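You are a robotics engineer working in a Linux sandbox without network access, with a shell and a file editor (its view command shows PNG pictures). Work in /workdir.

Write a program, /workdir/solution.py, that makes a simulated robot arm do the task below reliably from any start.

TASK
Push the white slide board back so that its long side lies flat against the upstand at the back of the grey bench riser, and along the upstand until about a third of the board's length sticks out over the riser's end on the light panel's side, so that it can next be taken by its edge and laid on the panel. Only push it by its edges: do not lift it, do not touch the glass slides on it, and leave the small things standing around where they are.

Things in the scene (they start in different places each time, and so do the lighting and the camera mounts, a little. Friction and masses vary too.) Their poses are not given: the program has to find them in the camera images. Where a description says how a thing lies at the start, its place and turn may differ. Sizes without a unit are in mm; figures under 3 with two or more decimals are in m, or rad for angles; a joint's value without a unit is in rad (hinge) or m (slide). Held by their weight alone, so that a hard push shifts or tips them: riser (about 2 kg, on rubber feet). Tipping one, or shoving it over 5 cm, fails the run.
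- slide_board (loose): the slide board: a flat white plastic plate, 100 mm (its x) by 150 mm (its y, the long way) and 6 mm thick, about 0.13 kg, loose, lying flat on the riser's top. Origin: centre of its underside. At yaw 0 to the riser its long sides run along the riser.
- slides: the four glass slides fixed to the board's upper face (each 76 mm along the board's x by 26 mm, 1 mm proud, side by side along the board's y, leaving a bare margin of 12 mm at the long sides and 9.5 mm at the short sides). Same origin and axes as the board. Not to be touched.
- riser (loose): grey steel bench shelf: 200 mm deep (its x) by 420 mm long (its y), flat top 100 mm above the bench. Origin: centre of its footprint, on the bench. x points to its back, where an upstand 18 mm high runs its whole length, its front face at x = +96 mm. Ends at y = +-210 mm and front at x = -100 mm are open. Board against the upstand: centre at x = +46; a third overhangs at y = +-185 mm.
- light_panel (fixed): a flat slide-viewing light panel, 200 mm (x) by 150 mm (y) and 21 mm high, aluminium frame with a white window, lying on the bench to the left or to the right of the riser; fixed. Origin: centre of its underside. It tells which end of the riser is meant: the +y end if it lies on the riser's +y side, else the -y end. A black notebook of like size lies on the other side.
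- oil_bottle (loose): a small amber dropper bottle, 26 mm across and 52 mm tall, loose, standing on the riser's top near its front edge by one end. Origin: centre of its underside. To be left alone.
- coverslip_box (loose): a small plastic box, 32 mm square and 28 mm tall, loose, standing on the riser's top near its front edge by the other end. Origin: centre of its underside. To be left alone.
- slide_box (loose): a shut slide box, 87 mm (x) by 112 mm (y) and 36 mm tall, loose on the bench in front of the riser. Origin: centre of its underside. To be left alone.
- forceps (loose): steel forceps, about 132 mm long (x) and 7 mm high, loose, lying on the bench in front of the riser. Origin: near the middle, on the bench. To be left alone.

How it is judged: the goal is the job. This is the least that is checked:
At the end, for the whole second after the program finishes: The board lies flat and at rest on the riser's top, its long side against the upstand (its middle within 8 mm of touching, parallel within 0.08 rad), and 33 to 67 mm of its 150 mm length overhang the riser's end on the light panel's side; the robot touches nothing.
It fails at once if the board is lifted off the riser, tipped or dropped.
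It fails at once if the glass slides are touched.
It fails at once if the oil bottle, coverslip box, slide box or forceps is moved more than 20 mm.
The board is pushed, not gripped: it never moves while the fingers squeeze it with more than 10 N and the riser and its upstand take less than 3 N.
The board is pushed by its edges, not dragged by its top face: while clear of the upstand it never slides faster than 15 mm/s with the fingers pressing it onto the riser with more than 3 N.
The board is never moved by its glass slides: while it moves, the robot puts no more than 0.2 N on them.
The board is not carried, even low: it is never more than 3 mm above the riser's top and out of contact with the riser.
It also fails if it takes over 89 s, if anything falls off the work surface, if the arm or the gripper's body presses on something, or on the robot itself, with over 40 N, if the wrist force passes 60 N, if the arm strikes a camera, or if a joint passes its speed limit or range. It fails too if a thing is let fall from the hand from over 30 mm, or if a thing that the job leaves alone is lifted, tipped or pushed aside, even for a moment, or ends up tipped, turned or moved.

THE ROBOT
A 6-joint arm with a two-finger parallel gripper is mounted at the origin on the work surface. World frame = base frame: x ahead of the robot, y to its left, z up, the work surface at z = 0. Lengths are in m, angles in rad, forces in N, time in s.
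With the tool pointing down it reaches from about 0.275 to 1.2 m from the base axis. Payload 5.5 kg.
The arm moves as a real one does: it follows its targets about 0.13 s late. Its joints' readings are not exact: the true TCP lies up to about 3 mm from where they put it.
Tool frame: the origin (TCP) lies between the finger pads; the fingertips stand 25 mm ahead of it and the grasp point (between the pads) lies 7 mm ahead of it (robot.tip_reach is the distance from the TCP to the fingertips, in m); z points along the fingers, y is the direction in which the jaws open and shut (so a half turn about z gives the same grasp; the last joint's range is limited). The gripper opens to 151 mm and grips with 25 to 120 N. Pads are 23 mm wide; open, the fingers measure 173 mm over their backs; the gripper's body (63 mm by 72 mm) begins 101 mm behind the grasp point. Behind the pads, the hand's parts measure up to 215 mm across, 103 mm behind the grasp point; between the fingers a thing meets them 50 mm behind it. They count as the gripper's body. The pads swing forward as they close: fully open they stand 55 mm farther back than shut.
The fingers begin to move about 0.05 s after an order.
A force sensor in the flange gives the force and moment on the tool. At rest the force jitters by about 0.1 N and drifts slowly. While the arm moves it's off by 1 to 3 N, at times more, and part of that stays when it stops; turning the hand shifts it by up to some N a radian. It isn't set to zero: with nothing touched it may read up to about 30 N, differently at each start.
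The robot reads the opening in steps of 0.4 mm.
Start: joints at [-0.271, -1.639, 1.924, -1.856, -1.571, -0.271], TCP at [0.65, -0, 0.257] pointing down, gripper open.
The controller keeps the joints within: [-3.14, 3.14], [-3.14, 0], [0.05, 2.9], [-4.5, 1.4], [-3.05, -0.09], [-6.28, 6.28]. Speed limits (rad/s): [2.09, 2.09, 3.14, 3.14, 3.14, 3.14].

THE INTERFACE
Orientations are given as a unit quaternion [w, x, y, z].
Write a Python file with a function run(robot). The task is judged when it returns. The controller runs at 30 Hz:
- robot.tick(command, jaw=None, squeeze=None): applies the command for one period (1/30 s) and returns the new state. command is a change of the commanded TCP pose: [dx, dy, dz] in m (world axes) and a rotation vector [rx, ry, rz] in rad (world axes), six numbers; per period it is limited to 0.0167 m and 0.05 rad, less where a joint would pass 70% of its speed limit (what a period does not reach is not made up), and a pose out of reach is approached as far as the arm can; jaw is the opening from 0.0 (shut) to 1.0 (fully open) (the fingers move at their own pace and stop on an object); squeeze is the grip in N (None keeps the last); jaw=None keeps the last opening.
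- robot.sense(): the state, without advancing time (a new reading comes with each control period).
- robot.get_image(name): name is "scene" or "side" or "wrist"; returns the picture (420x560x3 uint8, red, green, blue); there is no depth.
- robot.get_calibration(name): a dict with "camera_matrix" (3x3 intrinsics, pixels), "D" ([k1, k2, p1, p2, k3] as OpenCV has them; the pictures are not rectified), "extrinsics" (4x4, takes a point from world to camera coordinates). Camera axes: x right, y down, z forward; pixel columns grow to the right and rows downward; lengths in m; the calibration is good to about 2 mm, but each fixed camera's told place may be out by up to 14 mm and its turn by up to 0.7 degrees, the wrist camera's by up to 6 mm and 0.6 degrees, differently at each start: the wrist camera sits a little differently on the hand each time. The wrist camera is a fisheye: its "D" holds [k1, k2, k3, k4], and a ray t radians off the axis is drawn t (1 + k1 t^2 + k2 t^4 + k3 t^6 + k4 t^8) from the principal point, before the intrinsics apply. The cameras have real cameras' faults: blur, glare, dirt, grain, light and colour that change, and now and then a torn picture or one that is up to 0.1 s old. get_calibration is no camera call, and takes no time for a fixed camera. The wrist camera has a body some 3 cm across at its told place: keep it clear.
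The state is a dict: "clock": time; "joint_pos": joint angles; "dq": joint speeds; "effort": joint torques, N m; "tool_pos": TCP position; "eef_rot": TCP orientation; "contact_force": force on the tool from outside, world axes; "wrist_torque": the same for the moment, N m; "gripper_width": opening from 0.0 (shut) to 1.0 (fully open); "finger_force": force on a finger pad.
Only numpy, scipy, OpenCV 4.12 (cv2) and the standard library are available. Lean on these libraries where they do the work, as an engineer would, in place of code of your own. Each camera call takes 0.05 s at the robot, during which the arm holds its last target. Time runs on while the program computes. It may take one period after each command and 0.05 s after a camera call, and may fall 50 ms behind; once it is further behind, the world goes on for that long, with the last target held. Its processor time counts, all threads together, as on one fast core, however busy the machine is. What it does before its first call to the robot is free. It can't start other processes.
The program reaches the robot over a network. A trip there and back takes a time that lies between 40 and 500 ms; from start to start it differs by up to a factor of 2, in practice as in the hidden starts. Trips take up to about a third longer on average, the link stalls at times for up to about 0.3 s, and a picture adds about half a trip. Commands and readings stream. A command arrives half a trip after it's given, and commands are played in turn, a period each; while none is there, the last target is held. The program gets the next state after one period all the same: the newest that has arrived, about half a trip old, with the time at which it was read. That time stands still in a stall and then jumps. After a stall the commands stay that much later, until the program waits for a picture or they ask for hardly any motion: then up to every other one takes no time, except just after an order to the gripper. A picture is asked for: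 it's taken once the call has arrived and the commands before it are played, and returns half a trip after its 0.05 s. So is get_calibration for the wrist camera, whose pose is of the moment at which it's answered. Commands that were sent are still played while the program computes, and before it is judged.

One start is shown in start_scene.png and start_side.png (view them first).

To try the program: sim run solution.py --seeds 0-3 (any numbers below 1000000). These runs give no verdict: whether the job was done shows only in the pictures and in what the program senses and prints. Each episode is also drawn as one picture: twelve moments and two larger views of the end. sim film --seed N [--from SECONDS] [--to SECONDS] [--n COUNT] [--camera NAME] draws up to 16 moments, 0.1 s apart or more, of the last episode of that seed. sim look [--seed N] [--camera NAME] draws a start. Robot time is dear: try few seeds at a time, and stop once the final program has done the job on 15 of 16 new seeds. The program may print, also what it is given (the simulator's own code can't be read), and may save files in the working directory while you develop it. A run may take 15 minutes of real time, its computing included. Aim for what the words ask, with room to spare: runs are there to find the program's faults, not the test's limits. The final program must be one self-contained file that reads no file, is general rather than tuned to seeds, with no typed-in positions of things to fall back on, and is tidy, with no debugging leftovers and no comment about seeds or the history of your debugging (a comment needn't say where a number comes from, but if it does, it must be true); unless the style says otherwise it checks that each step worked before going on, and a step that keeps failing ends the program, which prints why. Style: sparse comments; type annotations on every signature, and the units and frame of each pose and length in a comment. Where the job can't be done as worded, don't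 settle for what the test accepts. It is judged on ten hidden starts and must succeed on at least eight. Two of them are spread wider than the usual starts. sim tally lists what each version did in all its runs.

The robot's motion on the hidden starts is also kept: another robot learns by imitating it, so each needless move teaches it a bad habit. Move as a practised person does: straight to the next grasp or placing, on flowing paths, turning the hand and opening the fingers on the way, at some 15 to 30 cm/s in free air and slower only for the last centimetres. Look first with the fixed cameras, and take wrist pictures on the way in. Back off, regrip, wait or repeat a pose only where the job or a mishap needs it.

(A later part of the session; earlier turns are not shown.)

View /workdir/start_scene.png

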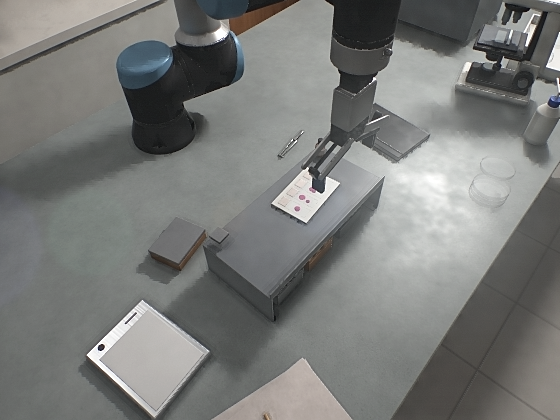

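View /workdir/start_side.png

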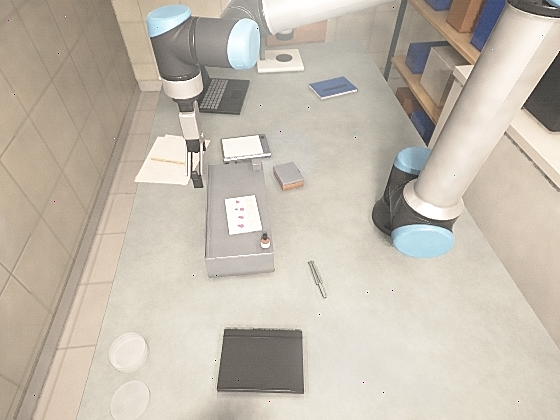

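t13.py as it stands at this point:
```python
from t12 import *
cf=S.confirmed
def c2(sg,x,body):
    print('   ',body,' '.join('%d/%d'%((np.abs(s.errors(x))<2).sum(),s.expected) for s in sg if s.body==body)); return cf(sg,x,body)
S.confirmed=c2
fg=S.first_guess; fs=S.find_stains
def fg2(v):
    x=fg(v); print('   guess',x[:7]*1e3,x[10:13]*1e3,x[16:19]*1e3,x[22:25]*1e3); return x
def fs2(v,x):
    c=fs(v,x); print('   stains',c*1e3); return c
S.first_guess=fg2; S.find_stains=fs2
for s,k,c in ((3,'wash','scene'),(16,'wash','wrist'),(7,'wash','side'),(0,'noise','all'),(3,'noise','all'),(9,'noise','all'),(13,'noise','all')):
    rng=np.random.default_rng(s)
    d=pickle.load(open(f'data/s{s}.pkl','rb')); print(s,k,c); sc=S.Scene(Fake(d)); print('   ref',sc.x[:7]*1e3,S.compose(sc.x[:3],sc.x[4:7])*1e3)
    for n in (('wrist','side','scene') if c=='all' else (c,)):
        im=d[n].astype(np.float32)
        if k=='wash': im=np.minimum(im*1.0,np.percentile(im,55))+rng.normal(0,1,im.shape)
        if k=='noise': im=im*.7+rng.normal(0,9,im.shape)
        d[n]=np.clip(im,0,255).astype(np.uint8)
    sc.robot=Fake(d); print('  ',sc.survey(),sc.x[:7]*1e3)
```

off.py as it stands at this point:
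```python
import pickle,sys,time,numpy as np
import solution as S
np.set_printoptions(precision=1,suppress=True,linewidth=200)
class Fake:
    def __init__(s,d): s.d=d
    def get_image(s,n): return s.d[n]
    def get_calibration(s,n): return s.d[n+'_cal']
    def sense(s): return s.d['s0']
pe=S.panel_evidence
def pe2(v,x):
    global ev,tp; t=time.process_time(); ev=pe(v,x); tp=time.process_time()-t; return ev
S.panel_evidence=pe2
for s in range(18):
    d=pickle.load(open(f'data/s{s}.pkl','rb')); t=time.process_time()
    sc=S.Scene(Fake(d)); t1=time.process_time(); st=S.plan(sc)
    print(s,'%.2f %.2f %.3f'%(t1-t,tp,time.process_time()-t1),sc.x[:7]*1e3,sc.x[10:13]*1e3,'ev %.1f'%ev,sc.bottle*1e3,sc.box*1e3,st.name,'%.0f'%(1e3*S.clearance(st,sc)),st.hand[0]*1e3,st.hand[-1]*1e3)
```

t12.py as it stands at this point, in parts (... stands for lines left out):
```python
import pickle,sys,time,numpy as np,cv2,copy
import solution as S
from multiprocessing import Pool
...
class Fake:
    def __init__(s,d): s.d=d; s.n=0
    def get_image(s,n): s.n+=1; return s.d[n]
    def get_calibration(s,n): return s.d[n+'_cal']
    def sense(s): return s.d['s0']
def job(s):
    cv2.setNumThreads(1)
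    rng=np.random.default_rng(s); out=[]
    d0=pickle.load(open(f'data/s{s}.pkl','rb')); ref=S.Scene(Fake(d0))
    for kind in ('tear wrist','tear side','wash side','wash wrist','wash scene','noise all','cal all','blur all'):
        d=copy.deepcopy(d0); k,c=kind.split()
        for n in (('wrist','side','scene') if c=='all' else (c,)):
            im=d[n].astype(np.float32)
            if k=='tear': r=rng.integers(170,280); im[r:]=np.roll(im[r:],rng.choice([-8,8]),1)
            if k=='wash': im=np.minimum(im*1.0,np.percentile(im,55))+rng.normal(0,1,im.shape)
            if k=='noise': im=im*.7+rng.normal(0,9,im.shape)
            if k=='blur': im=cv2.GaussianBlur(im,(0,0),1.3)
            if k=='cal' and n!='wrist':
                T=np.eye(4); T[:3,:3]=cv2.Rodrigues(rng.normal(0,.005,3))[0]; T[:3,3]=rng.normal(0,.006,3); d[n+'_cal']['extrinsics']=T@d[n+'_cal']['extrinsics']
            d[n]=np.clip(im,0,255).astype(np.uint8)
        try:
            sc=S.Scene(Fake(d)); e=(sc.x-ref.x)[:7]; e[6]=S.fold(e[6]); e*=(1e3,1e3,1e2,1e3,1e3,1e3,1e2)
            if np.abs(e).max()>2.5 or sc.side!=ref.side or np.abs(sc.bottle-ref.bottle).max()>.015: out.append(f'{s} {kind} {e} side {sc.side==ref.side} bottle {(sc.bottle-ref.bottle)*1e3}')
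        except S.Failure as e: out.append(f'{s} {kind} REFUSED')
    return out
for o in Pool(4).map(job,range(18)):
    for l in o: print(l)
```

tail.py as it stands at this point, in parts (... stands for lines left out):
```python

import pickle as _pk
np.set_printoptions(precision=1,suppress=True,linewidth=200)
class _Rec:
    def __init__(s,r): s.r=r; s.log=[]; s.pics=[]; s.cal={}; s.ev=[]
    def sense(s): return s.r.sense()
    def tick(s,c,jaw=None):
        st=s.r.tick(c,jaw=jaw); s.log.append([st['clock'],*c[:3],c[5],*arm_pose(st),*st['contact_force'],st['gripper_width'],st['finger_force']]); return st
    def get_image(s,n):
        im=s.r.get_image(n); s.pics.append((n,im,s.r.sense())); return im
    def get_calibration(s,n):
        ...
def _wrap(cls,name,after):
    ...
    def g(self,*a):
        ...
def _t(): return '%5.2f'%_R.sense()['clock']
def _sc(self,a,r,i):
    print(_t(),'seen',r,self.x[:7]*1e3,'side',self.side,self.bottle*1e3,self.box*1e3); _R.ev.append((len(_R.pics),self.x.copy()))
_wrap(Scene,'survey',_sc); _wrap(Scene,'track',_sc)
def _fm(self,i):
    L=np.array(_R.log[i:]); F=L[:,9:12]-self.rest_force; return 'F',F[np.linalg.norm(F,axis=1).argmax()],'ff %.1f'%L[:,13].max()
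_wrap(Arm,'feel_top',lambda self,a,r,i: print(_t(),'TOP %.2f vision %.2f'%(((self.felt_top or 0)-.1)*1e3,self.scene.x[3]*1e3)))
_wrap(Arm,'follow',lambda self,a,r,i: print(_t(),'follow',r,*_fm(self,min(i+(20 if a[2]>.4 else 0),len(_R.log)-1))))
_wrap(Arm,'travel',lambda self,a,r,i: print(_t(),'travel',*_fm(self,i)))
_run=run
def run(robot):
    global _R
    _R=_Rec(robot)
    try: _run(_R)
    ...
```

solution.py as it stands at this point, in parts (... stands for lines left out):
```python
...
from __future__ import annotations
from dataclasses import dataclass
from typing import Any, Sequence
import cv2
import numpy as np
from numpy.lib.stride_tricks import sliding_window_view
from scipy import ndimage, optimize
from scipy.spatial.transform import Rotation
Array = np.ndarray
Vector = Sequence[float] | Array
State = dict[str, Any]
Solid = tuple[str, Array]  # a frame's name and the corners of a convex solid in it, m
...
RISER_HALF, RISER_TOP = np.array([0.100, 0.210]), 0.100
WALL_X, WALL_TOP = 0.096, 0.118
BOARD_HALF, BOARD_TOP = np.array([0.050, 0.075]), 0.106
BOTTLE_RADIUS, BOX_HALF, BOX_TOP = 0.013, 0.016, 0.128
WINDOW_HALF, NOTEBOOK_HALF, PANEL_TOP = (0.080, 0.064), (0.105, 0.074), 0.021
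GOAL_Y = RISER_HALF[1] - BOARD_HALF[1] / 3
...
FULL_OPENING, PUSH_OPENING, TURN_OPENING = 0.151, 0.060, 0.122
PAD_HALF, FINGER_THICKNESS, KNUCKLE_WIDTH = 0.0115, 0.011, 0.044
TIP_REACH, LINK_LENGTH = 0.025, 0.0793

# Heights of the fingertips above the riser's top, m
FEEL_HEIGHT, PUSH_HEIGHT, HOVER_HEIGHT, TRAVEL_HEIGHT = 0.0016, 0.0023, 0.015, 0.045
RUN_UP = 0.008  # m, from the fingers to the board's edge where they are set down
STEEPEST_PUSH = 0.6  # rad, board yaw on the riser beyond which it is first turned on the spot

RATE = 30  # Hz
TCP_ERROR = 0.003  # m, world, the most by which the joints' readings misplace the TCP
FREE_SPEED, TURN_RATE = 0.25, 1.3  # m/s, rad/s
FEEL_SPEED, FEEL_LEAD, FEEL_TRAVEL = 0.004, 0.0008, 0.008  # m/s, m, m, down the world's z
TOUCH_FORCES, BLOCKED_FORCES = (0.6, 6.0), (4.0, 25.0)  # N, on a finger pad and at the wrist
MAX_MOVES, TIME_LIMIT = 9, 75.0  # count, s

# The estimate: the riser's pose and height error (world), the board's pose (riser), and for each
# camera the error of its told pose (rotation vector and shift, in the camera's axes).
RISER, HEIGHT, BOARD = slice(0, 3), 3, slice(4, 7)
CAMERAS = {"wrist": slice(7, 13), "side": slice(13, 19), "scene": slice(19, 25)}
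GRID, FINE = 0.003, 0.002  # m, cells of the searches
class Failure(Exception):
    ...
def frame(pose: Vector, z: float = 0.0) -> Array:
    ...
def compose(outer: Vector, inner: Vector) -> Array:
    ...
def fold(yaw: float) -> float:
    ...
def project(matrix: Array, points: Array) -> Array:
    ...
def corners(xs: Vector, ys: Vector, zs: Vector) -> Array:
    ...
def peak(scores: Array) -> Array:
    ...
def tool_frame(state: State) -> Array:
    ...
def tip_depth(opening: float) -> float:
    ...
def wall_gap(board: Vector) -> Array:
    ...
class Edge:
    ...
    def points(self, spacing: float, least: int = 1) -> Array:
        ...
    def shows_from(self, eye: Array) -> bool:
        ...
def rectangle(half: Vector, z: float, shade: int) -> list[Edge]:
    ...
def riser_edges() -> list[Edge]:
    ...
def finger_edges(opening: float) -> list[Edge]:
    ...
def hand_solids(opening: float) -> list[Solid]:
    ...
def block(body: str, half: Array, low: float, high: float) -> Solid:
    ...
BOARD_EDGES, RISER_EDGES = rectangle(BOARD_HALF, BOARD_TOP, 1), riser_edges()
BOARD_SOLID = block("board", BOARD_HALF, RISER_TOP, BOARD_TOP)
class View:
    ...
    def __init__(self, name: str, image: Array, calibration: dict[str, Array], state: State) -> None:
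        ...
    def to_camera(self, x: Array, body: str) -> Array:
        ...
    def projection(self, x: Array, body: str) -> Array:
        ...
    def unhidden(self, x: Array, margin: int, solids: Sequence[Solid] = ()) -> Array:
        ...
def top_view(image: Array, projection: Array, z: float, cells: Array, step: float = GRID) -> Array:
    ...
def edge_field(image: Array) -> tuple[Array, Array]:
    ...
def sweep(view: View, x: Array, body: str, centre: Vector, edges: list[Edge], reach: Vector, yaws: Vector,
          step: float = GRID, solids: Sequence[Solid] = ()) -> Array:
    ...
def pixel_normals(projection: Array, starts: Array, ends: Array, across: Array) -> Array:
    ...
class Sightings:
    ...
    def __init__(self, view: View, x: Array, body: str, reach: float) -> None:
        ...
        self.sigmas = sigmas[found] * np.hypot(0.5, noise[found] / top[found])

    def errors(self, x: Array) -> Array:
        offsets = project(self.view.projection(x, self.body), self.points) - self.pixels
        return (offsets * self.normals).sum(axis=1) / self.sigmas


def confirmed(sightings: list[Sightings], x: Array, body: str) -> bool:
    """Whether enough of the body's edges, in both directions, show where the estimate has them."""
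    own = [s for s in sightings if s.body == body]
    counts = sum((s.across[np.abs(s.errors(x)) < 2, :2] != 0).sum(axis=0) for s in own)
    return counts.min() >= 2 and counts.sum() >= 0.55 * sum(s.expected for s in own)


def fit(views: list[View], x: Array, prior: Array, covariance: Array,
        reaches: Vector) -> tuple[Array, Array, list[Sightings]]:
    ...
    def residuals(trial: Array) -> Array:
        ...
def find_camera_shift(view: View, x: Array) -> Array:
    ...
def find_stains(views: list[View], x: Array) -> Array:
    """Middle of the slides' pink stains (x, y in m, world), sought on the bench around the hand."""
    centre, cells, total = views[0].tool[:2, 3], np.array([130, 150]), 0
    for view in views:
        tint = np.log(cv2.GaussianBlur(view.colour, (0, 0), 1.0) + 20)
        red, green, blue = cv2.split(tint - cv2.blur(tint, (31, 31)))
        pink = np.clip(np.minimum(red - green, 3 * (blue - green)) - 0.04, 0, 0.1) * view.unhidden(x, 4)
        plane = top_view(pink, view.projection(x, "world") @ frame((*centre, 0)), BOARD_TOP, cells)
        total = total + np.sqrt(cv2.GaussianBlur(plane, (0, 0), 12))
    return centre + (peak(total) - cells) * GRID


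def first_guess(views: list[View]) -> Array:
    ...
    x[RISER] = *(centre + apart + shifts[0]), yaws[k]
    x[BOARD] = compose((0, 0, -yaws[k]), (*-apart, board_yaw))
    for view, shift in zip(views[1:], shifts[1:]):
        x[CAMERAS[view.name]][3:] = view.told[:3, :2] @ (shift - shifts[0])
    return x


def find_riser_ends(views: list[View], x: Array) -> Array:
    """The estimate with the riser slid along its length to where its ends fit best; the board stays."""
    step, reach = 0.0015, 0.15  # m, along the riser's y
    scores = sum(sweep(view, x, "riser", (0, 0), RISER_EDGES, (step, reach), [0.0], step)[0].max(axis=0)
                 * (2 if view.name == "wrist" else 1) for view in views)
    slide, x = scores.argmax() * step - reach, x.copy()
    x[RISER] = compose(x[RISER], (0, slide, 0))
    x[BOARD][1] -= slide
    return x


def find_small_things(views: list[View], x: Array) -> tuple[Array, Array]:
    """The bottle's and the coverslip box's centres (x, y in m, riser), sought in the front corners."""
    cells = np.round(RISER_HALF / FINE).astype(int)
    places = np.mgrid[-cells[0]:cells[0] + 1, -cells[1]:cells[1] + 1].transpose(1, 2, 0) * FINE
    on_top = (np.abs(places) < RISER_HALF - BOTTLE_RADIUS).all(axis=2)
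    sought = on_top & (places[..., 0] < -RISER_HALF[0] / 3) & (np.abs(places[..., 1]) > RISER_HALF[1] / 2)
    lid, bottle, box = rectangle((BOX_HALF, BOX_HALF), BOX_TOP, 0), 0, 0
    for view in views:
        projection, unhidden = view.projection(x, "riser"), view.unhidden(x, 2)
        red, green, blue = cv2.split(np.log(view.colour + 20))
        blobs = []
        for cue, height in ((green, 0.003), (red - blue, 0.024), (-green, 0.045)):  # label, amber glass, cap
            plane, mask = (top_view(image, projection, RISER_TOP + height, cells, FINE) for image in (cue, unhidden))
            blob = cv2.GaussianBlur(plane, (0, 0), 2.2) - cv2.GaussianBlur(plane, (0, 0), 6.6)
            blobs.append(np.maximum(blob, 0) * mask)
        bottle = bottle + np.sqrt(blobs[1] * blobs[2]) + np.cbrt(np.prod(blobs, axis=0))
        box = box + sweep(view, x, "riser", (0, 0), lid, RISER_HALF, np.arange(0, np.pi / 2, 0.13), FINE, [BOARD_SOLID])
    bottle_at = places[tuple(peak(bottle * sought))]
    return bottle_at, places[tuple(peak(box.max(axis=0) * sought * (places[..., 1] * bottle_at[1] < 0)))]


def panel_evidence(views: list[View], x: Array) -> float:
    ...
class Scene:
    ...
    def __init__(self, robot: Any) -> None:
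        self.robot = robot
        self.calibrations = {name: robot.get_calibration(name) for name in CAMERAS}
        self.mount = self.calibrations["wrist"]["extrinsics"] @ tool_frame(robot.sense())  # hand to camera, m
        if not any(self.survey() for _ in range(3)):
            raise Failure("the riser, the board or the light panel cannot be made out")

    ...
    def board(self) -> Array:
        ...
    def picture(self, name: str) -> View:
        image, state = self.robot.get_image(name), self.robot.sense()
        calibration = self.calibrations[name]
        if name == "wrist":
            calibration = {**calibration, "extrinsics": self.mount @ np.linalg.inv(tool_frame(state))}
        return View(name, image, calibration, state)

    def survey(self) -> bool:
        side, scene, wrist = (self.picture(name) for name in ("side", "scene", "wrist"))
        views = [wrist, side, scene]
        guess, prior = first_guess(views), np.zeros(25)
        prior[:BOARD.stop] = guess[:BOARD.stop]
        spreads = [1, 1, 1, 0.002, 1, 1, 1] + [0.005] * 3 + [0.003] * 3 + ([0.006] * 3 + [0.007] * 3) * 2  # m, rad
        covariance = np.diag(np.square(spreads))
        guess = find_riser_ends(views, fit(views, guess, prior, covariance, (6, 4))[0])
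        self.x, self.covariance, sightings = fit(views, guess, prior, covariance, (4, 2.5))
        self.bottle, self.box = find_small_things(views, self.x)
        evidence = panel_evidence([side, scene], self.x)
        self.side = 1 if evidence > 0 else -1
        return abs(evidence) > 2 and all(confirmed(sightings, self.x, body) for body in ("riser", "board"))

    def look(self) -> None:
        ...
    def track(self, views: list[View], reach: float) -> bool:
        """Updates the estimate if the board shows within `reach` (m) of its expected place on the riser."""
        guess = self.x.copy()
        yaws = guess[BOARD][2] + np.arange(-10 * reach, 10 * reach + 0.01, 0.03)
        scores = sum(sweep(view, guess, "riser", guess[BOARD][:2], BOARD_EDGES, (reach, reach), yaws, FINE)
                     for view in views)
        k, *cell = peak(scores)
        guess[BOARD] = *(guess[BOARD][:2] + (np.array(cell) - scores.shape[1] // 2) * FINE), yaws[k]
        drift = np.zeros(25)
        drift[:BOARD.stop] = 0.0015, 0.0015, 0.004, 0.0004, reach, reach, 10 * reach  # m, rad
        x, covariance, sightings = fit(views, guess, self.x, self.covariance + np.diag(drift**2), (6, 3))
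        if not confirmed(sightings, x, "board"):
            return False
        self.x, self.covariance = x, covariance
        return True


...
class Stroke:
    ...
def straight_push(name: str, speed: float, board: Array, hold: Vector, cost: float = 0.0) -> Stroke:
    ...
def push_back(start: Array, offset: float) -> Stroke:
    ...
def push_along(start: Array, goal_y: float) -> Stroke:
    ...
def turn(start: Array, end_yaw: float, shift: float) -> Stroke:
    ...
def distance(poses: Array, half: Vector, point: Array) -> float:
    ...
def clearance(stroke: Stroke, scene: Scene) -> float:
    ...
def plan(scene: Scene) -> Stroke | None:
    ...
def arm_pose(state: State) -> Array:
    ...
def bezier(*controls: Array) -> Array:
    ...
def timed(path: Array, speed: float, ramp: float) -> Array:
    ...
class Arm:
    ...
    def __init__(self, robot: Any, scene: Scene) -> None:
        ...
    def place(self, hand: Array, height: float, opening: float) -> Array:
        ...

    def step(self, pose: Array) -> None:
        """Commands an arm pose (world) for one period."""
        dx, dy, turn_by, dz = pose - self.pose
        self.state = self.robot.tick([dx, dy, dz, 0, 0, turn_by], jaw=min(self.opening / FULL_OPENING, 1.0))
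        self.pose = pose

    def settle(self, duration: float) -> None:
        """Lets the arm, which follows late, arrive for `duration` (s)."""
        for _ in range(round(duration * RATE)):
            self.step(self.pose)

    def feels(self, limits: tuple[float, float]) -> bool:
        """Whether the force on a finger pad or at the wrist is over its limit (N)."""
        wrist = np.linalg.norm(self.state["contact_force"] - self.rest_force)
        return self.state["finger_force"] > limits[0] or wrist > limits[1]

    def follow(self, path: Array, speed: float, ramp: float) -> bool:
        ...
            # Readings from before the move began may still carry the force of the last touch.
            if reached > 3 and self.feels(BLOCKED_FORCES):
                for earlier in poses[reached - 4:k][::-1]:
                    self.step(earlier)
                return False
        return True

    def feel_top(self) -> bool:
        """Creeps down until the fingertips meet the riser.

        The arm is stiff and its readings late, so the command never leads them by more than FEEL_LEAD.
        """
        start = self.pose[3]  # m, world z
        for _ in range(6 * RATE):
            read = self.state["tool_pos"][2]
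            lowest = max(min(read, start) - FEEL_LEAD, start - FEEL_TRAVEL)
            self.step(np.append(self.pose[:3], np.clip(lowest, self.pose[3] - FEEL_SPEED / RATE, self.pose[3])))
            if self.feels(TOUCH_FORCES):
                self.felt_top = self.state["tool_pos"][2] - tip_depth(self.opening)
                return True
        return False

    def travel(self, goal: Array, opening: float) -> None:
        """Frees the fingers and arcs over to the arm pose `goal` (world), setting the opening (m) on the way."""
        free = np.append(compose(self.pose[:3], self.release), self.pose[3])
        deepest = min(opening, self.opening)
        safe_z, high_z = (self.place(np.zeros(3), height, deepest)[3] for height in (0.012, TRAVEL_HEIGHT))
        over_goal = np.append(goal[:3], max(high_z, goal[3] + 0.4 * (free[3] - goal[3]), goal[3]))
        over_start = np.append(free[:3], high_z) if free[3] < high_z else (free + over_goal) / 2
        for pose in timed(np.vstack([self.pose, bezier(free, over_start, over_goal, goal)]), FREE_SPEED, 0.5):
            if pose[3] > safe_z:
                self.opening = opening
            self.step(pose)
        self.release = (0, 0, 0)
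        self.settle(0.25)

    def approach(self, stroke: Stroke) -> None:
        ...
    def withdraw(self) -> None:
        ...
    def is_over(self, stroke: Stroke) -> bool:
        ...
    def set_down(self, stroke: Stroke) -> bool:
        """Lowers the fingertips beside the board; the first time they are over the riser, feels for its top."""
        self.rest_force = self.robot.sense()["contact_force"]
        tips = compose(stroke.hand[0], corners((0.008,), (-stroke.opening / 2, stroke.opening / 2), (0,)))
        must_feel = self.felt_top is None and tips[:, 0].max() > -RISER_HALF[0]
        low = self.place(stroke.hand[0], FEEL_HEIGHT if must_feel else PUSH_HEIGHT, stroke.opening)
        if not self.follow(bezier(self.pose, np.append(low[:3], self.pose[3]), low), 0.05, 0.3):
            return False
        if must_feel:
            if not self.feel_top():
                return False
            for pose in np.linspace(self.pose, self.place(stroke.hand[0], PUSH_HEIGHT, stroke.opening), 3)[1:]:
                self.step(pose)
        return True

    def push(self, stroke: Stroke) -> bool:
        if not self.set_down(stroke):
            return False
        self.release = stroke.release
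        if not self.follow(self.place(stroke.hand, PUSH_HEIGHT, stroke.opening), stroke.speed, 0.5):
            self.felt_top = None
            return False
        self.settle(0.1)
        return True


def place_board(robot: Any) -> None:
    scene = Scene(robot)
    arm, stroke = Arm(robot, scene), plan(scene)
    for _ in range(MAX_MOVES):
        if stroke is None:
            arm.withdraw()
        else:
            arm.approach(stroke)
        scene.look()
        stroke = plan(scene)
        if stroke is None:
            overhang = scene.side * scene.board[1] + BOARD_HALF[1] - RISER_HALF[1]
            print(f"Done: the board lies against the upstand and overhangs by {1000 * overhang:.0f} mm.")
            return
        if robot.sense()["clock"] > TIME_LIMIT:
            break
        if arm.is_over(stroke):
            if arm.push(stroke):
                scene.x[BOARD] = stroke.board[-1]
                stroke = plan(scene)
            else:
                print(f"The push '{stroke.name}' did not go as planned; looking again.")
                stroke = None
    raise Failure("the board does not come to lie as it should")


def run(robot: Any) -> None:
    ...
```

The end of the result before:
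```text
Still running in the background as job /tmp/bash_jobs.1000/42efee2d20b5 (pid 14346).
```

```bash
cd /workdir; kill -- -$(cat /tmp/bash_jobs.1000/42efee2d20b5/pid); sed -i 's/^for o in Pool(4).map(job,range(18)):/for o in (Pool(4).map(job,range(18)) if __name__=="__main__" else []):/' t12.py; OMP_NUM_THREADS=1 timeout 200 python3 t13.py
```

```text
3 wash scene
   stains [482.  51.]
   guess [485.   30.   16.    0.  -14.3  42.2 293.2] [-0.8 -0.8 -2. ] [-5.9  0.6 -0.5] [-0.   3.1 -2.9]
    riser 39/41 32/39 28/34
    board 9/9 10/10 6/6
   ref [485.   30.8  24.5   1.3 -13.4  41.8 290.7] [470.5  72.3 315.3]
   stains [482.  54.]
   guess [476.   30.   16.    0.   -5.3  42.1 293.2] [-0.8 -0.8 -2. ] [-5.9  0.6 -0.5] [ 14.7  11.  -10.2]
    riser 29/35 31/39 26/33
    board 9/9 10/10 2/6
   True [475.3  28.3  25.9   0.   -5.7  44.6 289.9]
16 wash wrist
   stains [596. -24.]
   guess [590.  -36.  -32.    0.   -6.2   5.8 -18.8] [-0.8  3.  -2. ] [-10.   -5.5   5.6] [10.6  1.6 -1.3]
    riser 62/64 29/31 36/39
    board 20/20 10/10 8/8
   ref [587.  -38.3 -32.9   2.5  -3.4   7.7 -24.9] [583.8 -30.5 -57.9]
   stains [596. -30.]
   guess [590.  -39.  -32.    0.   -6.2   5.8 -18.8] [-1.5  3.  -2. ] [-9.7 -3.4  3.5] [12.7  0.   0.2]
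    riser 41/65 29/31 36/39
    board 19/20 10/10 8/8
   True [591.  -38.9 -34.1   2.2  -4.2   7.8 -26.2]
7 wash side
   stains [500. 153.]
   guess [500.  132.  -64.    0.   -7.2  65.7 253.2] [-1.5  0.   0. ] [-7.9  7.6 -6.5] [ 3.8 -6.4  5.9]
    riser 40/45 37/39 31/38
    board 5/5 10/10 3/4
   ref [503.4 129.3 -58.6   1.9  -7.9  68.8 245.6] [499.6 198.4 187. ]
   stains [497. 150.]
   guess [503.  129.  -64.    0.   41.8  98.9  13.2] [-1.5  0.   0. ] [-4.5  9.5 -8.3] [ 3.6 -9.5  8.8]
    riser 41/45 21/39 31/38
    board 0/0 0/0 5/10
   False [503.3 128.8 -58.5   1.4  49.2 671.7  58.2]
0 noise all
   stains [572.   6.]
   guess [ 563.    36.   112.     0.    -8.3  -20.2 1357.2] [-4.5  1.5  0. ] [0. 0. 0.] [ 4.4  6.3 -5.6]
    riser 49/54 29/32 31/39
    board 20/20 10/10 7/7
   ref [ 563.8   34.   112.1    1.2   -5.9  -19.7 1361.8] [ 560.2   13.8 1473.9]
   stains [593. 303.]
   guess [ 548.   186.   112.     0.    77.1  148.3 1117.2] [-4.5  1.5  0. ] [ 3.4  1.9 -1.7] [12.6 -3.5  2.9]
    riser 42/54 29/32 27/37
    board 6/8 0/10 5/7
   False [ 563.6   34.3  111.4    0.2   73.3  302.3 1124.6]
3 noise all
   stains [482.  51.]
   guess [485.   30.   16.    0.  -14.3  42.2 293.2] [-0.8 -0.8 -2. ] [-5.9  0.6 -0.5] [-0.   3.1 -2.9]
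    riser 39/41 32/39 28/34
    board 9/9 10/10 6/6
   ref [485.   30.8  24.5   1.3 -13.4  41.8 290.7] [470.5  72.3 315.3]
   stains [ 533. -363.]
   guess [ 581.  -465.   -80.     0.   -34.5  129.7  -50.8] [-0.8 -0.8 -2. ] [56.5 -5.3  5.1] [ 19.3 -17.   15.7]
   False [ 554.1 -499.7 -117.4    0.7  -55.   166.5   26.8]
9 noise all
   stains [482. 114.]
   guess [485.   87.   64.    0.    0.3  51.1 205.2] [ 2.2 -0.8 -2. ] [ -1.1  20.3 -18. ] [-0.2 -9.2  8.8]
    riser 42/42 37/39 30/32
    board 7/7 10/10 3/3
   ref [484.7  88.7  69.9   1.5   3.   49.8 177.3] [484.2 138.5 247.3]
   stains [593. 234.]
   guess [485.   90.   64.    0.   51.7  56.8   5.2] [ 2.2 -0.8 -2. ] [ -1.3  18.  -16.1] [-2.3 -7.7  7.3]
    riser 32/32 28/31 24/27
    board 6/12 5/10 3/3
   True [484.9  88.9  70.5   1.5  54.3  55.2   4.8]
13 noise all
   stains [629.  39.]
   guess [ 632.   -12.   -48.     0.   -11.1   44.5 -202.8] [ 3.  0. -2.] [ 5.5 -2.8  2.5] [-4.3 -3.   2.9]
    riser 63/66 32/35 36/39
    board 20/20 10/10 9/9
   ref [ 629.9   -9.5  -55.8    2.   -11.3   40.8 -214.4] [ 620.9   31.9 -270.2]
   stains [ 590. -330.]
   guess [ 617.  -138.   -64.     0.   -43.9 -159.1 1453.2] [ 3.  0. -2.] [ -3.6 -20.   17.8] [-27.1  20.8 -18.9]
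    riser 36/65 19/33 23/37
    board 2/15 5/10 2/10
   False [ 623.6  -14.1  -52.2   -3.9  -47.  -288.6 1446.4]
```

```bash
cd /workdir; python3 - <<'E'
s=open('solution.py').read()
def R(a,b):
    global s
    assert s.count(a)==1,(s.count(a),a); s=s.replace(a,b)
R("""        tint = np.log(cv2.GaussianBlur(view.colour, (0, 0), 1.0) + 20)
        red, green, blue = cv2.split(tint - cv2.blur(tint, (31, 31)))
        pink = np.clip(np.minimum(red - green, 3 * (blue - green)) - 0.04, 0, 0.1) * view.unhidden(x, 4)
""","""        tint = cv2.GaussianBlur(view.colour, (0, 0), 2.5 if view.name == "wrist" else 1.2)
        red, green, blue = cv2.split(tint - cv2.blur(tint, (31, 31)))
        unhidden = view.unhidden(x, 4)
        grain = np.median(np.abs(red - green)[unhidden > 0])
        pink = np.clip(np.minimum(red - green, 3 * (blue - green)) - 4 - 4 * grain, 0, 15) * unhidden
""")
a=s.index("def find_riser_ends");b=s.index("def find_small_things")
s=s[:a]+'''def slide_riser(views: list[View], x: Array) -> Array:
    """The estimate with the riser slid to where the corrected cameras agree on it; the board stays."""
    step, reach = 0.0015, np.array([0.018, 0.15])  # m, riser
    scores = sum(sweep(view, x, "riser", (0, 0), RISER_EDGES, reach, [0.0], step)[0]
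                 * (2 if view.name == "wrist" else 1) for view in views)
    slide, x = peak(scores) * step - reach, x.copy()
    x[RISER] = compose(x[RISER], (*slide, 0))
    x[BOARD][:2] -= slide
    return x


'''+s[b:]
R("guess = find_riser_ends(","guess = slide_riser(")
R("self.covariance, sightings = fit(views, guess, prior, covariance, (4, 2.5))","self.covariance, sightings = fit(views, guess, prior, covariance, (5, 2.5))")
open('solution.py','w').write(s)
E
OMP_NUM_THREADS=1 timeout 300 python3 t12.py | grep -v "tear wrist"; OMP_NUM_THREADS=1 timeout 100 python3 off.py | cut -c1-130
```

```text
1 noise all [-1.5 -0.6 -0.1 -4.9 -0.9  2.4 -0.2] side True bottle [-2.  2.]
3 wash scene [-9.5 -2.4  0.1 -1.2  7.7  2.6 -0.1] side True bottle [ 0. -4.]
7 tear side REFUSED
7 wash side REFUSED
8 tear side [-0.1  0.5 -0.1  0.4 -0.  -0.2  0. ] side True bottle [ 28. -10.]
16 wash wrist [ 3.9 -0.5 -0.1 -0.2 -0.7  0.1 -0.2] side True bottle [ 0. -2.]
0 1.31 0.06 0.005 [ 563.8   34.   112.1    1.2   -5.9  -19.7 1361.8] [-4.2  0.7 -0. ] ev -33.7 [ -70. -186.] [-68. 174.] turn 60 [
1 1.03 0.05 0.003 [ 559.5   70.7 -111.7    5.    -3.4   40.4 -126.2] [ 2.5  2.4 -1. ] ev -18.9 [ -76. -180.] [-70. 184.] back 50 [
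2 0.89 0.05 0.003 [ 546.7    1.5  -94.1    2.4   -2.7   27.4 -178.1] [-0.   3.4  1.8] ev -23.0 [-74. 188.] [ -76. -186.] back 76 [
3 0.90 0.05 0.003 [484.9  30.8  24.6   1.4 -13.4  41.8 290.6] [-0.3 -0.8 -2.4] ev 22.7 [ -70. -182.] [-68. 180.] back 43 [-85.7  4
4 0.96 0.05 0.003 [ 574.    42.8  -96.2    1.4   -0.7  -24.  1358.2] [-0.9 -3.4  3.9] ev -25.9 [-64. 176.] [ -68. -186.] turn 62 [
5 0.87 0.05 0.003 [ 506.6  -13.1  -48.2    1.5  -27.6  -13.9 -180.7] [ 0.7 -5.3  1.1] ev 13.3 [-76. 184.] [ -74. -182.] back 73 [ 
6 0.93 0.05 0.003 [523.1 -61.  -25.    2.5  14.9  15.9 -68.7] [ 0.9  0.4 -4.4] ev 11.9 [ -64. -184.] [-68. 178.] back 72 [-54.8  1
7 1.09 0.07 0.004 [503.4 129.3 -58.6   1.9  -7.9  68.8 245.5] [-1.9 -0.3 -1.2] ev 14.9 [-64. 178.] [ -74. -188.] back 17 [-76.2  5
8 1.07 0.07 0.004 [535.6  99.1  75.5   0.9 -13.6 -13.7 388.2] [-1.8  0.5 -0.5] ev -19.1 [ -76. -184.] [-78. 184.] back 77 [-85.5 -
9 1.07 0.06 0.003 [484.7  88.7  69.9   1.5   3.   49.8 177.3] [ 2.  -0.6 -1.3] ev -32.3 [ -76. -188.] [-78. 178.] back 43 [-68.3  
10 0.90 0.05 0.003 [490.7 -89.7 -80.2   1.2  10.8  72.6  76.7] [-4.9  1.3  3.4] ev 13.8 [ -72. -182.] [-72. 188.] back 32 [-59.1  
11 0.94 0.05 0.003 [ 578.2  -73.4 -108.7    2.8   -9.    26.5 -206. ] [0.8 3.3 3.5] ev 20.0 [ -68. -176.] [-64. 182.] back 57 [ -8
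12 0.87 0.05 0.003 [ 523.5    2.6  -74.2    1.1    7.   -16.2 -128.3] [-1.3 -2.  -4.5] ev -27.6 [ -70. -186.] [-64. 184.] back 73 
13 0.87 0.05 0.003 [ 629.9   -8.8  -56.3    2.1  -11.3   40.4 -214.2] [ 1.9  2.  -2.7] ev 28.3 [-64. 186.] [ -66. -186.] back 57 [
14 0.86 0.05 0.003 [490.9  63.4  92.7   1.4 -11.4 -18.8 181.8] [ 0.8  2.2 -0.5] ev 21.9 [ -78. -180.] [-70. 178.] back 77 [-82.7 -
15 0.88 0.05 0.004 [ 506.5  -39.9 -108.3    2.3   -9.3  -24.8 1507.7] [-6.3 -0.9 -4.1] ev 24.8 [-70. 184.] [ -64. -184.] turn 56 [
16 0.96 0.05 0.003 [587.  -38.3 -32.9   2.5  -3.4   7.7 -24.9] [-2.1  3.5 -2.4] ev 26.3 [-76. 186.] [ -66. -184.] back 89 [-72.9  
17 0.95 0.05 0.003 [575.  -87.5 -26.9   2.3  -8.6 -11.9 187.2] [-2.5 -2.9 -4.7] ev 23.0 [ -70. -184.] [-66. 174.] back 85 [-79.9
```

```bash
cd /workdir; cat > t14.py <<'E'
from t12 import *
sr=S.slide_riser
def sr2(views,x):
    print(x[:7]*1e3)
    for v in views:
        for k in (0,1,2):
            sc=S.sweep(v,x,'riser',(0,0),[S.RISER_EDGES[k]],(.018,.0015),[0.],.0015)[0][:,1]; print(v.name,k,sc)
    return sr(views,x)
S.slide_riser=sr2
d=pickle.load(open('data/s3.pkl','rb'));rng=np.random.default_rng(3)
im=d['scene'].astype(np.float32); d['scene']=np.clip(np.minimum(im*1.0,np.percentile(im,55))+rng.normal(0,1,im.shape),0,255).astype(np.uint8)
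S.Scene(Fake(d))
E
OMP_NUM_THREADS=1 timeout 100 python3 t14.py
```

```text
[476.   28.9  25.8   1.6  -5.7  43.5 289.8]
wrist 0 [ 0.7  0.8  0.4  0.5  1.5  1.7  0.6 -0.7 -1.2 -0.2  1.6  3.2  3.4  1.2 -2.5 -0.4  4.2  6.3  5.6  3.  -0.1 -1.4  0.1  3.3  5.4]
wrist 1 [ 0.2  0.2 -0.1 -0.5 -0.5 -0.3 -0.4 -1.  -1.2 -0.4  0.5  0.8  0.2 -1.2 -2.2 -2.4 -0.8  1.8  0.3 -3.  -4.5 -4.  -2.1  0.   1. ]
wrist 2 [0. 0. 0. 0. 0. 0. 0. 0. 0. 0. 0. 0. 0. 0. 0. 0. 0. 0. 0. 0. 0. 0. 0. 0. 0.]
side 0 [ 2.   2.   1.6  1.4  1.9  2.3  1.3 -0.9 -1.8  0.1  2.5  3.7  3.3  0.8 -3.  -4.2 -2.6 -0.8 -0.3 -0.9 -1.7 -2.2 -2.3 -2.5 -2.8]
side 1 [-0.2 -0.6 -1.1 -1.4 -1.4 -1.1 -1.  -1.3 -1.6 -0.9  0.6  1.2 -0.1 -1.8 -2.6 -2.3 -0.6  2.1  3.   1.9  0.6  0.2  0.7  1.2  1.5]
side 2 [0.5 0.5 0.4 0.5 0.6 0.7 0.6 0.5 0.2 0.3 0.2 0.3 1.  2.1 3.2 3.6 2.6 0.4 1.2 1.3 0.7 0.1 0.3 0.5 0.4]
scene 0 [ 1.3  0.   0.6  2.7  4.   4.5  3.8  1.2 -3.  -2.8  1.1  4.2  4.9  4.   1.2 -2.4 -3.3 -3.  -2.1 -1.   0.3  1.   1.1  1.3  1.4]
scene 1 [-0.5 -1.1 -1.4 -0.9 -0.  -0.4 -1.9 -2.9 -3.2 -2.7 -0.8  2.1  2.  -0.8 -3.  -3.5 -2.8 -0.9  1.7  2.4  2.1  1.5  0.7 -0.2 -0.7]
scene 2 [0.4 0.3 0.2 0.2 0.3 0.  0.3 0.5 0.8 0.9 0.5 0.2 0.  0.1 0.2 0.4 0.7 0.8 0.6 0.5 0.5 0.6 0.5 0.5 0.7]
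```

```bash
cd /workdir; python3 - <<'E'
s=open('solution.py').read()
def R(a,b):
    global s
    assert s.count(a)==1,(s.count(a),a); s=s.replace(a,b)
R("""FEEL_SPEED, FEEL_LEAD, FEEL_TRAVEL = 0.004, 0.0008, 0.008  # m/s, m, m, down the world's z
TOUCH_FORCES, BLOCKED_FORCES = (0.6, 6.0), (4.0, 25.0)""","""FEEL_SPEED, FEEL_LEAD = 0.004, 0.0008  # m/s, m, along the way felt in the world
TOUCH_FORCES, BLOCKED_FORCES = (0.9, 7.0), (4.0, 25.0)""")
a=s.index("    def feel_top(");b=s.index("    def travel(")
s=s[:a]+'''    def feel(self, way: Array, limit: float) -> float | None:
        """Creeps along `way` (a unit step of the arm pose, world); how far (m) it went to a touch within `limit`.

        The arm is stiff and its readings late, so the command never leads them by more than FEEL_LEAD.
        """
        start, sent, read = self.pose, 0.0, 0.0
        for _ in range(8 * RATE):
            sent = np.clip(min(max(read, 0) + FEEL_LEAD, limit), sent, sent + FEEL_SPEED / RATE)
            self.step(start + sent * way)
            read = float((arm_pose(self.state) - start) @ way)
            if self.feels(TOUCH_FORCES):
                return read
            if read > limit - FEEL_LEAD / 2:
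                break
        return None

'''+s[b:]
R("""            if not self.feel_top():
                return False
""","""            depth = self.feel(np.array([0, 0, 0, -1.0]), FEEL_HEIGHT + 2 * TCP_ERROR)
            if depth is None:
                return False
            self.felt_top = low[3] - depth - tip_depth(stroke.opening)
""")
R("""        self.settle(0.1)
        return True
""","""        return self.seat_board() if stroke.name == "back" else True

    def seat_board(self) -> bool:
        \"\"\"Pushes on until the upstand is felt, and corrects the riser's place if it lay farther back.\"\"\"
        riser = self.scene.x[RISER]
        way = np.array([np.cos(riser[2]), np.sin(riser[2]), 0, 0])
        farther = self.feel(way, 0.012)  # m, along the riser's x
        if farther is not None:
            riser += max(farther, 0) * way[:3]
        return farther is not None
""")
a=s.index("    def settle(");b=s.index("    def feels(")
s=s[:a]+s[b:]
R("""        self.settle(0.25)
""","""        for _ in range(RATE // 4):  # the arm follows late and has to arrive before a picture
            self.step(self.pose)
""")
R("""        if not any(self.survey() for _ in range(3)):
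            raise Failure("the riser, the board or the light panel cannot be made out")
""","""        self.x, self.covariance = np.zeros(25), np.eye(25)
        self.bottle, self.box = np.zeros(2), np.zeros(2)  # centres, m, riser
        self.side = 0  # sign of the riser's y at the light panel's end
""")
R("""    arm, stroke = Arm(robot, scene), plan(scene)
""","""    arm = Arm(robot, scene)
    for tries_left in (2, 1, 0):
        if scene.survey():
            break
        if not tries_left:
            raise Failure("the riser, the board or the light panel cannot be made out")
        arm.travel(arm.pose + VIEW_STEP, arm.opening)
    stroke = plan(scene)
""")
R("RATE = 30  # Hz\n","VIEW_STEP = (-0.06, 0.0, 0.0, 0.05)  # change of the arm pose (m, rad, world) for a better view\n\nRATE = 30  # Hz\n")
R("first turned on the spot\n\n","first turned on the spot\n")
R("x: Array, body: str) -> bool:\n    \"\"\"Whether enough of the body's edges, in both directions, show","x: Array, body: str, share: float) -> bool:\n    \"\"\"Whether `share` of the body's unhidden edges, some in each direction, show")
R(">= 0.55 * sum",">= share * sum")
R("""        return abs(evidence) > 2 and all(confirmed(sightings, self.x, body) for body in ("riser", "board"))""","""        return (abs(evidence) > 2 and confirmed(sightings, self.x, "riser", 0.5)
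                and confirmed(sightings, self.x, "board", 0.65))""")
R("""confirmed(sightings, x, "board"):""","""confirmed(sightings, x, "board", 0.55):""")
R("""    def survey(self) -> bool:
""","""    def survey(self) -> bool:
        \"\"\"Finds everything afresh with all three cameras; false if the pictures leave it in doubt.\"\"\"
""")
open('solution.py','w').write(s)
t=open('tail.py').read()
a=t.index("_wrap(Arm,'feel_top'");b=t.index("_wrap(Arm,'follow'")
t=t[:a]+"_wrap(Arm,'feel',lambda self,a,r,i: print(_t(),'FEEL',r if r is None else round(r*1e3,2),'vision h %.2f'%(self.scene.x[3]*1e3)))\n"+t[b:]
t=t.replace("class _Rec","_clr=plan\ndef plan(sc):\n    st=_clr(sc)\n    if st is not None and clearance(st,sc)<.025: print('   clearance',st.name,round(clearance(st,sc)*1e3))\n    return st\nclass _Rec")
open('tail.py','w').write(t)
E
sed -n '/^class Scene/,$p' solution.py
```

```text
class Scene:
    """What is known of the bench; `x` is the estimate."""

    def __init__(self, robot: Any) -> None:
        self.robot = robot
        self.calibrations = {name: robot.get_calibration(name) for name in CAMERAS}
        self.mount = self.calibrations["wrist"]["extrinsics"] @ tool_frame(robot.sense())  # hand to camera, m
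        self.x, self.covariance = np.zeros(25), np.eye(25)
        self.bottle, self.box = np.zeros(2), np.zeros(2)  # centres, m, riser
        self.side = 0  # sign of the riser's y at the light panel's end

    @property
    def board(self) -> Array:
        """The board's planar pose in the riser's frame (m, rad), its yaw folded."""
        return np.array([*self.x[BOARD][:2], fold(self.x[BOARD][2])])

    def picture(self, name: str) -> View:
        image, state = self.robot.get_image(name), self.robot.sense()
        calibration = self.calibrations[name]
        if name == "wrist":
            calibration = {**calibration, "extrinsics": self.mount @ np.linalg.inv(tool_frame(state))}
        return View(name, image, calibration, state)

    def survey(self) -> bool:
        """Finds everything afresh with all three cameras; false if the pictures leave it in doubt."""
        side, scene, wrist = (self.picture(name) for name in ("side", "scene", "wrist"))
        views = [wrist, side, scene]
        guess, prior = first_guess(views), np.zeros(25)
        prior[:BOARD.stop] = guess[:BOARD.stop]
        spreads = [1, 1, 1, 0.002, 1, 1, 1] + [0.005] * 3 + [0.003] * 3 + ([0.006] * 3 + [0.007] * 3) * 2  # m, rad
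        covariance = np.diag(np.square(spreads))
        guess = slide_riser(views, fit(views, guess, prior, covariance, (6, 4))[0])
        self.x, self.covariance, sightings = fit(views, guess, prior, covariance, (5, 2.5))
        self.bottle, self.box = find_small_things(views, self.x)
        evidence = panel_evidence([side, scene], self.x)
        self.side = 1 if evidence > 0 else -1
        return (abs(evidence) > 2 and confirmed(sightings, self.x, "riser", 0.5)
                and confirmed(sightings, self.x, "board", 0.65))

    def look(self) -> None:
        """Finds the board again near where it is expected, with more cameras if the wrist's will not do."""
        for names, reach in ((["wrist"], 0.066), (list(CAMERAS), 0.066), (list(CAMERAS), 0.15)):
            if self.track([self.picture(name) for name in names], reach):
                return
        raise Failure("the board cannot be found again")

    def track(self, views: list[View], reach: float) -> bool:
        """Updates the estimate if the board shows within `reach` (m) of its expected place on the riser."""
        guess = self.x.copy()
        yaws = guess[BOARD][2] + np.arange(-10 * reach, 10 * reach + 0.01, 0.03)
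        scores = sum(sweep(view, guess, "riser", guess[BOARD][:2], BOARD_EDGES, (reach, reach), yaws, FINE)
                     for view in views)
        k, *cell = peak(scores)
        guess[BOARD] = *(guess[BOARD][:2] + (np.array(cell) - scores.shape[1] // 2) * FINE), yaws[k]
        drift = np.zeros(25)
        drift[:BOARD.stop] = 0.0015, 0.0015, 0.004, 0.0004, reach, reach, 10 * reach  # m, rad
        x, covariance, sightings = fit(views, guess, self.x, self.covariance + np.diag(drift**2), (6, 3))
        if not confirmed(sightings, x, "board", 0.55):
            return False
        self.x, self.covariance = x, covariance
        return True


# ---------------------------------------------------------------- planning

@dataclass
class Stroke:
    """One push: the hand's and the board's planar poses along it, in the riser's frame (m, rad)."""
    name: str
    opening: float  # m
    speed: float  # m/s
    hand: Array
    board: Array
    release: Vector  # planar pose that frees the fingers, relative to the hand's last
    cost: float = 0.0  # m, how far it departs from the plainest way


def straight_push(name: str, speed: float, board: Array, hold: Vector, cost: float = 0.0) -> Stroke:
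    """Both fingers on one edge, the hand at the planar pose `hold` in the board's frame (m, rad)."""
    hand = compose(board, hold)
    hand = np.vstack([compose(hand[0], (-RUN_UP, 0, 0)), hand])
    return Stroke(name, PUSH_OPENING, speed, hand, board, (-0.004, 0, 0), cost)


def push_back(start: Array, offset: float) -> Stroke:
    """From the board's pose `start` (riser) to the upstand, the hand `offset` (m) along its front edge."""
    # The board is let run sideways as it would pivoting on its rear corner, so that it cannot wedge.
    board = np.linspace(start, (0, start[1] + 0.065 * start[2], 0), 20)
    board[:, 0] += wall_gap(board) - np.linspace(wall_gap(start), 0, len(board))
    lagging_side = np.clip(0.08 * start[2], -0.02, 0.02)
    return straight_push("back", 0.07, board, (-BOARD_HALF[0] - PAD_HALF, offset, 0), abs(offset - lagging_side))


def push_along(start: Array, goal_y: float) -> Stroke:
    """From the board's pose `start` along the upstand to `goal_y` (m), both in the riser's frame."""
    way = np.sign(goal_y - start[1])
    board = np.linspace(start, (WALL_X - BOARD_HALF[0], goal_y, 0), 20)
    stroke = straight_push("along", 0.12, board, (-0.005, -way * (BOARD_HALF[1] + PAD_HALF), way * np.pi / 2))
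    # The fingers drift towards the upstand, and their friction keeps the board against it.
    stroke.hand[:, 0] += np.linspace(0, 0.004, len(stroke.hand))
    return stroke


def turn(start: Array, end_yaw: float, shift: float) -> Stroke:
    """Turns the board from `start` to `end_yaw`, moving it `shift` in y (m, rad, riser).

    The fingers stay wider than the board and push its two long edges opposite ways.
    """
    board = np.linspace(start, (start[0], start[1], end_yaw), 30)
    turned = np.abs(board[:, 2] - start[2])
    board[:, 1] += shift * np.minimum(turned / 0.6, 1)
    room = np.minimum(wall_gap(start) + 0.02 * turned, 0.007)
    board[:, 0] -= np.maximum.accumulate(np.maximum(room - wall_gap(board), 0))
    way, half = np.sign(end_yaw - start[2]), TURN_OPENING / 2
    play = np.arccos(BOARD_HALF[0] / np.hypot(half, PAD_HALF)) - np.arctan2(PAD_HALF, half)  # rad
    square = -np.copysign(np.pi / 2, start[2])
    hand = np.vstack([compose(start, (0, 0, square)), compose(board, (0, 0, square + way * play))])
    return Stroke("turn", TURN_OPENING, 0.07, hand, board, (0, 0, -0.1 * way), abs(shift) + 0.03 * turned[-1])


def distance(poses: Array, half: Vector, point: Array) -> float:
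    """Least distance (m) from a point to a rectangle of `half` sizes moving through planar poses (riser)."""
    towards = np.column_stack([point - poses[:, :2], np.zeros(len(poses))])
    local = compose(poses * (0, 0, -1), towards)[:, :2]
    return float(np.linalg.norm(np.maximum(np.abs(local) - half, 0), axis=1).min())


def clearance(stroke: Stroke, scene: Scene) -> float:
    """Least distance (m) from the hand and the board to the small things; the knuckles pass over the box."""
    things = ((scene.bottle, BOTTLE_RADIUS, KNUCKLE_WIDTH), (scene.box, BOX_HALF * np.sqrt(2), FINGER_THICKNESS))
    return min(min(distance(stroke.hand, (PAD_HALF, stroke.opening / 2 + width), centre),
                   distance(stroke.board[3:], BOARD_HALF, centre)) - radius for centre, radius, width in things)


def plan(scene: Scene) -> Stroke | None:
    """The next push, or None when the board lies as it should."""
    board, goal_y = scene.board, scene.side * GOAL_Y
    if abs(board[2]) > STEEPEST_PUSH:
        options = [turn(board, end_yaw, shift) for end_yaw in (0, np.copysign(np.pi, board[2]))
                   for shift in np.linspace(-0.04, 0.04, 9)]
    elif abs(board[2]) > 0.035 or WALL_X - BOARD_HALF[0] - board[0] > 0.004:
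        options = [push_back(board, offset) for offset in np.linspace(-0.028, 0.028, 15)]
    elif abs(board[1] - goal_y) > 0.008:
        options = [push_along(board, goal_y)]
    else:
        return None
    best = min(options, key=lambda stroke: stroke.cost + 6 * max(0.0, 0.015 - clearance(stroke, scene)))
    if clearance(best, scene) < -GRID:
        raise Failure("there is no room to push the board without touching the bottle or the box")
    return best


# ---------------------------------------------------------------- moving

def arm_pose(state: State) -> Array:
    """The TCP's (x, y, yaw, z) in the world (m, rad), as read."""
    tool = tool_frame(state)
    return np.array([*tool[:2, 3], np.arctan2(tool[1, 0], tool[0, 0]), tool[2, 3]])


def bezier(*controls: Array) -> Array:
    u, points = np.linspace(0, 1, 40)[:, None], list(controls)
    while len(points) > 1:
        points = [(1 - u) * a + u * b for a, b in zip(points, points[1:])]
    return points[0]


def timed(path: Array, speed: float, ramp: float) -> Array:
    """One arm pose (world) per period along a path, at `speed` (m/s), easing in and out over `ramp` (s)."""
    steps = np.diff(path, axis=0) / (speed, speed, TURN_RATE, speed)
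    times = np.concatenate([[0], np.cumsum(np.linalg.norm(steps, axis=1))])
    window = np.hanning(round(ramp * RATE) + 2)[1:-1]
    even = np.linspace(0, times[-1], int(times[-1] * RATE) + 2)
    eased = np.convolve(np.pad(even, len(window) - 1, "edge"), window / window.sum(), "valid")[1:]
    return np.column_stack([np.interp(eased, times, column) for column in path.T])


class Arm:
    """Moves the hand, pointing down. An arm pose is the TCP's (x, y, yaw, z) in the world (m, rad)."""

    def __init__(self, robot: Any, scene: Scene) -> None:
        self.robot, self.scene, self.state = robot, scene, robot.sense()
        self.pose = arm_pose(self.state)  # as commanded
        self.opening = self.state["gripper_width"] * FULL_OPENING  # m, as commanded
        self.rest_force = self.state["contact_force"]  # N, world
        self.felt_top: float | None = None  # m, world z at which the fingertips met the riser
        self.release: Vector = (0, 0, 0)

    def place(self, hand: Array, height: float, opening: float) -> Array:
        """Arm poses for planar hand poses (riser), the tips `height` (m) over its top at an opening (m)."""
        seen_top = RISER_TOP + np.clip(self.scene.x[HEIGHT], -TCP_ERROR, TCP_ERROR)
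        top = seen_top if self.felt_top is None else self.felt_top
        return np.insert(compose(self.scene.x[RISER], hand), 3, top + height + tip_depth(opening), axis=-1)

    def step(self, pose: Array) -> None:
        """Commands an arm pose (world) for one period."""
        dx, dy, turn_by, dz = pose - self.pose
        self.state = self.robot.tick([dx, dy, dz, 0, 0, turn_by], jaw=min(self.opening / FULL_OPENING, 1.0))
        self.pose = pose

    def feels(self, limits: tuple[float, float]) -> bool:
        """Whether the force on a finger pad or at the wrist is over its limit (N)."""
        wrist = np.linalg.norm(self.state["contact_force"] - self.rest_force)
        return self.state["finger_force"] > limits[0] or wrist > limits[1]

    def follow(self, path: Array, speed: float, ramp: float) -> bool:
        """Follows arm poses (world) at `speed` (m/s); if something resists, goes back a little and fails."""
        poses = timed(np.vstack([self.pose, path]), speed, ramp)
        for k, pose in enumerate(poses):
            self.step(pose)
            off = (poses[:k + 1] - arm_pose(self.state)) * (1, 1, 0.06, 1)
            reached = int(np.linalg.norm(off, axis=1).argmin())
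            # Readings from before the move began may still carry the force of the last touch.
            if reached > 3 and self.feels(BLOCKED_FORCES):
                for earlier in poses[reached - 4:k][::-1]:
                    self.step(earlier)
                return False
        return True

    def feel(self, way: Array, limit: float) -> float | None:
        """Creeps along `way` (a unit step of the arm pose, world); how far (m) it went to a touch within `limit`.

        The arm is stiff and its readings late, so the command never leads them by more than FEEL_LEAD.
        """
        start, sent, read = self.pose, 0.0, 0.0
        for _ in range(8 * RATE):
            sent = np.clip(min(max(read, 0) + FEEL_LEAD, limit), sent, sent + FEEL_SPEED / RATE)
            self.step(start + sent * way)
            read = float((arm_pose(self.state) - start) @ way)
            if self.feels(TOUCH_FORCES):
                return read
            if read > limit - FEEL_LEAD / 2:
                break
        return None

    def travel(self, goal: Array, opening: float) -> None:
        """Frees the fingers and arcs over to the arm pose `goal` (world), setting the opening (m) on the way."""
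        free = np.append(compose(self.pose[:3], self.release), self.pose[3])
        deepest = min(opening, self.opening)
        safe_z, high_z = (self.place(np.zeros(3), height, deepest)[3] for height in (0.012, TRAVEL_HEIGHT))
        over_goal = np.append(goal[:3], max(high_z, goal[3] + 0.4 * (free[3] - goal[3]), goal[3]))
        over_start = np.append(free[:3], high_z) if free[3] < high_z else (free + over_goal) / 2
        for pose in timed(np.vstack([self.pose, bezier(free, over_start, over_goal, goal)]), FREE_SPEED, 0.5):
            if pose[3] > safe_z:
                self.opening = opening
            self.step(pose)
        self.release = (0, 0, 0)
        for _ in range(RATE // 4):  # the arm follows late and has to arrive before a picture
            self.step(self.pose)

    def approach(self, stroke: Stroke) -> None:
        self.travel(self.place(stroke.hand[0], HOVER_HEIGHT, stroke.opening), stroke.opening)

    def withdraw(self) -> None:
        behind = compose(self.pose[:3], (-0.02, 0, 0))
        self.travel(np.append(behind, self.place(np.zeros(3), TRAVEL_HEIGHT, self.opening)[3]), self.opening)

    def is_over(self, stroke: Stroke) -> bool:
        """Whether the hand hovers where the stroke starts, its fingers set for it."""
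        off = self.place(stroke.hand[0], HOVER_HEIGHT, stroke.opening) - self.pose
        opening = self.robot.sense()["gripper_width"] * FULL_OPENING
        return np.hypot(*off[:2]) < 0.03 and abs(off[2]) < 0.3 and abs(opening - stroke.opening) < 0.001

    def set_down(self, stroke: Stroke) -> bool:
        """Lowers the fingertips beside the board; the first time they are over the riser, feels for its top."""
        self.rest_force = self.robot.sense()["contact_force"]
        tips = compose(stroke.hand[0], corners((0.008,), (-stroke.opening / 2, stroke.opening / 2), (0,)))
        must_feel = self.felt_top is None and tips[:, 0].max() > -RISER_HALF[0]
        low = self.place(stroke.hand[0], FEEL_HEIGHT if must_feel else PUSH_HEIGHT, stroke.opening)
        if not self.follow(bezier(self.pose, np.append(low[:3], self.pose[3]), low), 0.05, 0.3):
            return False
        if must_feel:
            depth = self.feel(np.array([0, 0, 0, -1.0]), FEEL_HEIGHT + 2 * TCP_ERROR)
            if depth is None:
                return False
            self.felt_top = low[3] - depth - tip_depth(stroke.opening)
            for pose in np.linspace(self.pose, self.place(stroke.hand[0], PUSH_HEIGHT, stroke.opening), 3)[1:]:
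                self.step(pose)
        return True

    def push(self, stroke: Stroke) -> bool:
        if not self.set_down(stroke):
            return False
        self.release = stroke.release
        if not self.follow(self.place(stroke.hand, PUSH_HEIGHT, stroke.opening), stroke.speed, 0.5):
            self.felt_top = None
            return False
        return self.seat_board() if stroke.name == "back" else True

    def seat_board(self) -> bool:
        """Pushes on until the upstand is felt, and corrects the riser's place if it lay farther back."""
        riser = self.scene.x[RISER]
        way = np.array([np.cos(riser[2]), np.sin(riser[2]), 0, 0])
        farther = self.feel(way, 0.012)  # m, along the riser's x
        if farther is not None:
            riser += max(farther, 0) * way[:3]
        return farther is not None


def place_board(robot: Any) -> None:
    scene = Scene(robot)
    arm = Arm(robot, scene)
    for tries_left in (2, 1, 0):
        if scene.survey():
            break
        if not tries_left:
            raise Failure("the riser, the board or the light panel cannot be made out")
        arm.travel(arm.pose + VIEW_STEP, arm.opening)
    stroke = plan(scene)
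    for _ in range(MAX_MOVES):
        if stroke is None:
            arm.withdraw()
        else:
            arm.approach(stroke)
        scene.look()
        stroke = plan(scene)
        if stroke is None:
            overhang = scene.side * scene.board[1] + BOARD_HALF[1] - RISER_HALF[1]
            print(f"Done: the board lies against the upstand and overhangs by {1000 * overhang:.0f} mm.")
            return
        if robot.sense()["clock"] > TIME_LIMIT:
            break
        if arm.is_over(stroke):
            if arm.push(stroke):
                scene.x[BOARD] = stroke.board[-1]
                stroke = plan(scene)
            else:
                print(f"The push '{stroke.name}' did not go as planned; looking again.")
                stroke = None
    raise Failure("the board does not come to lie as it should")


def run(robot: Any) -> None:
    cv2.setNumThreads(1)
    try:
        place_board(robot)
    except Failure as failure:
        print(f"Stopped: {failure}.")
```

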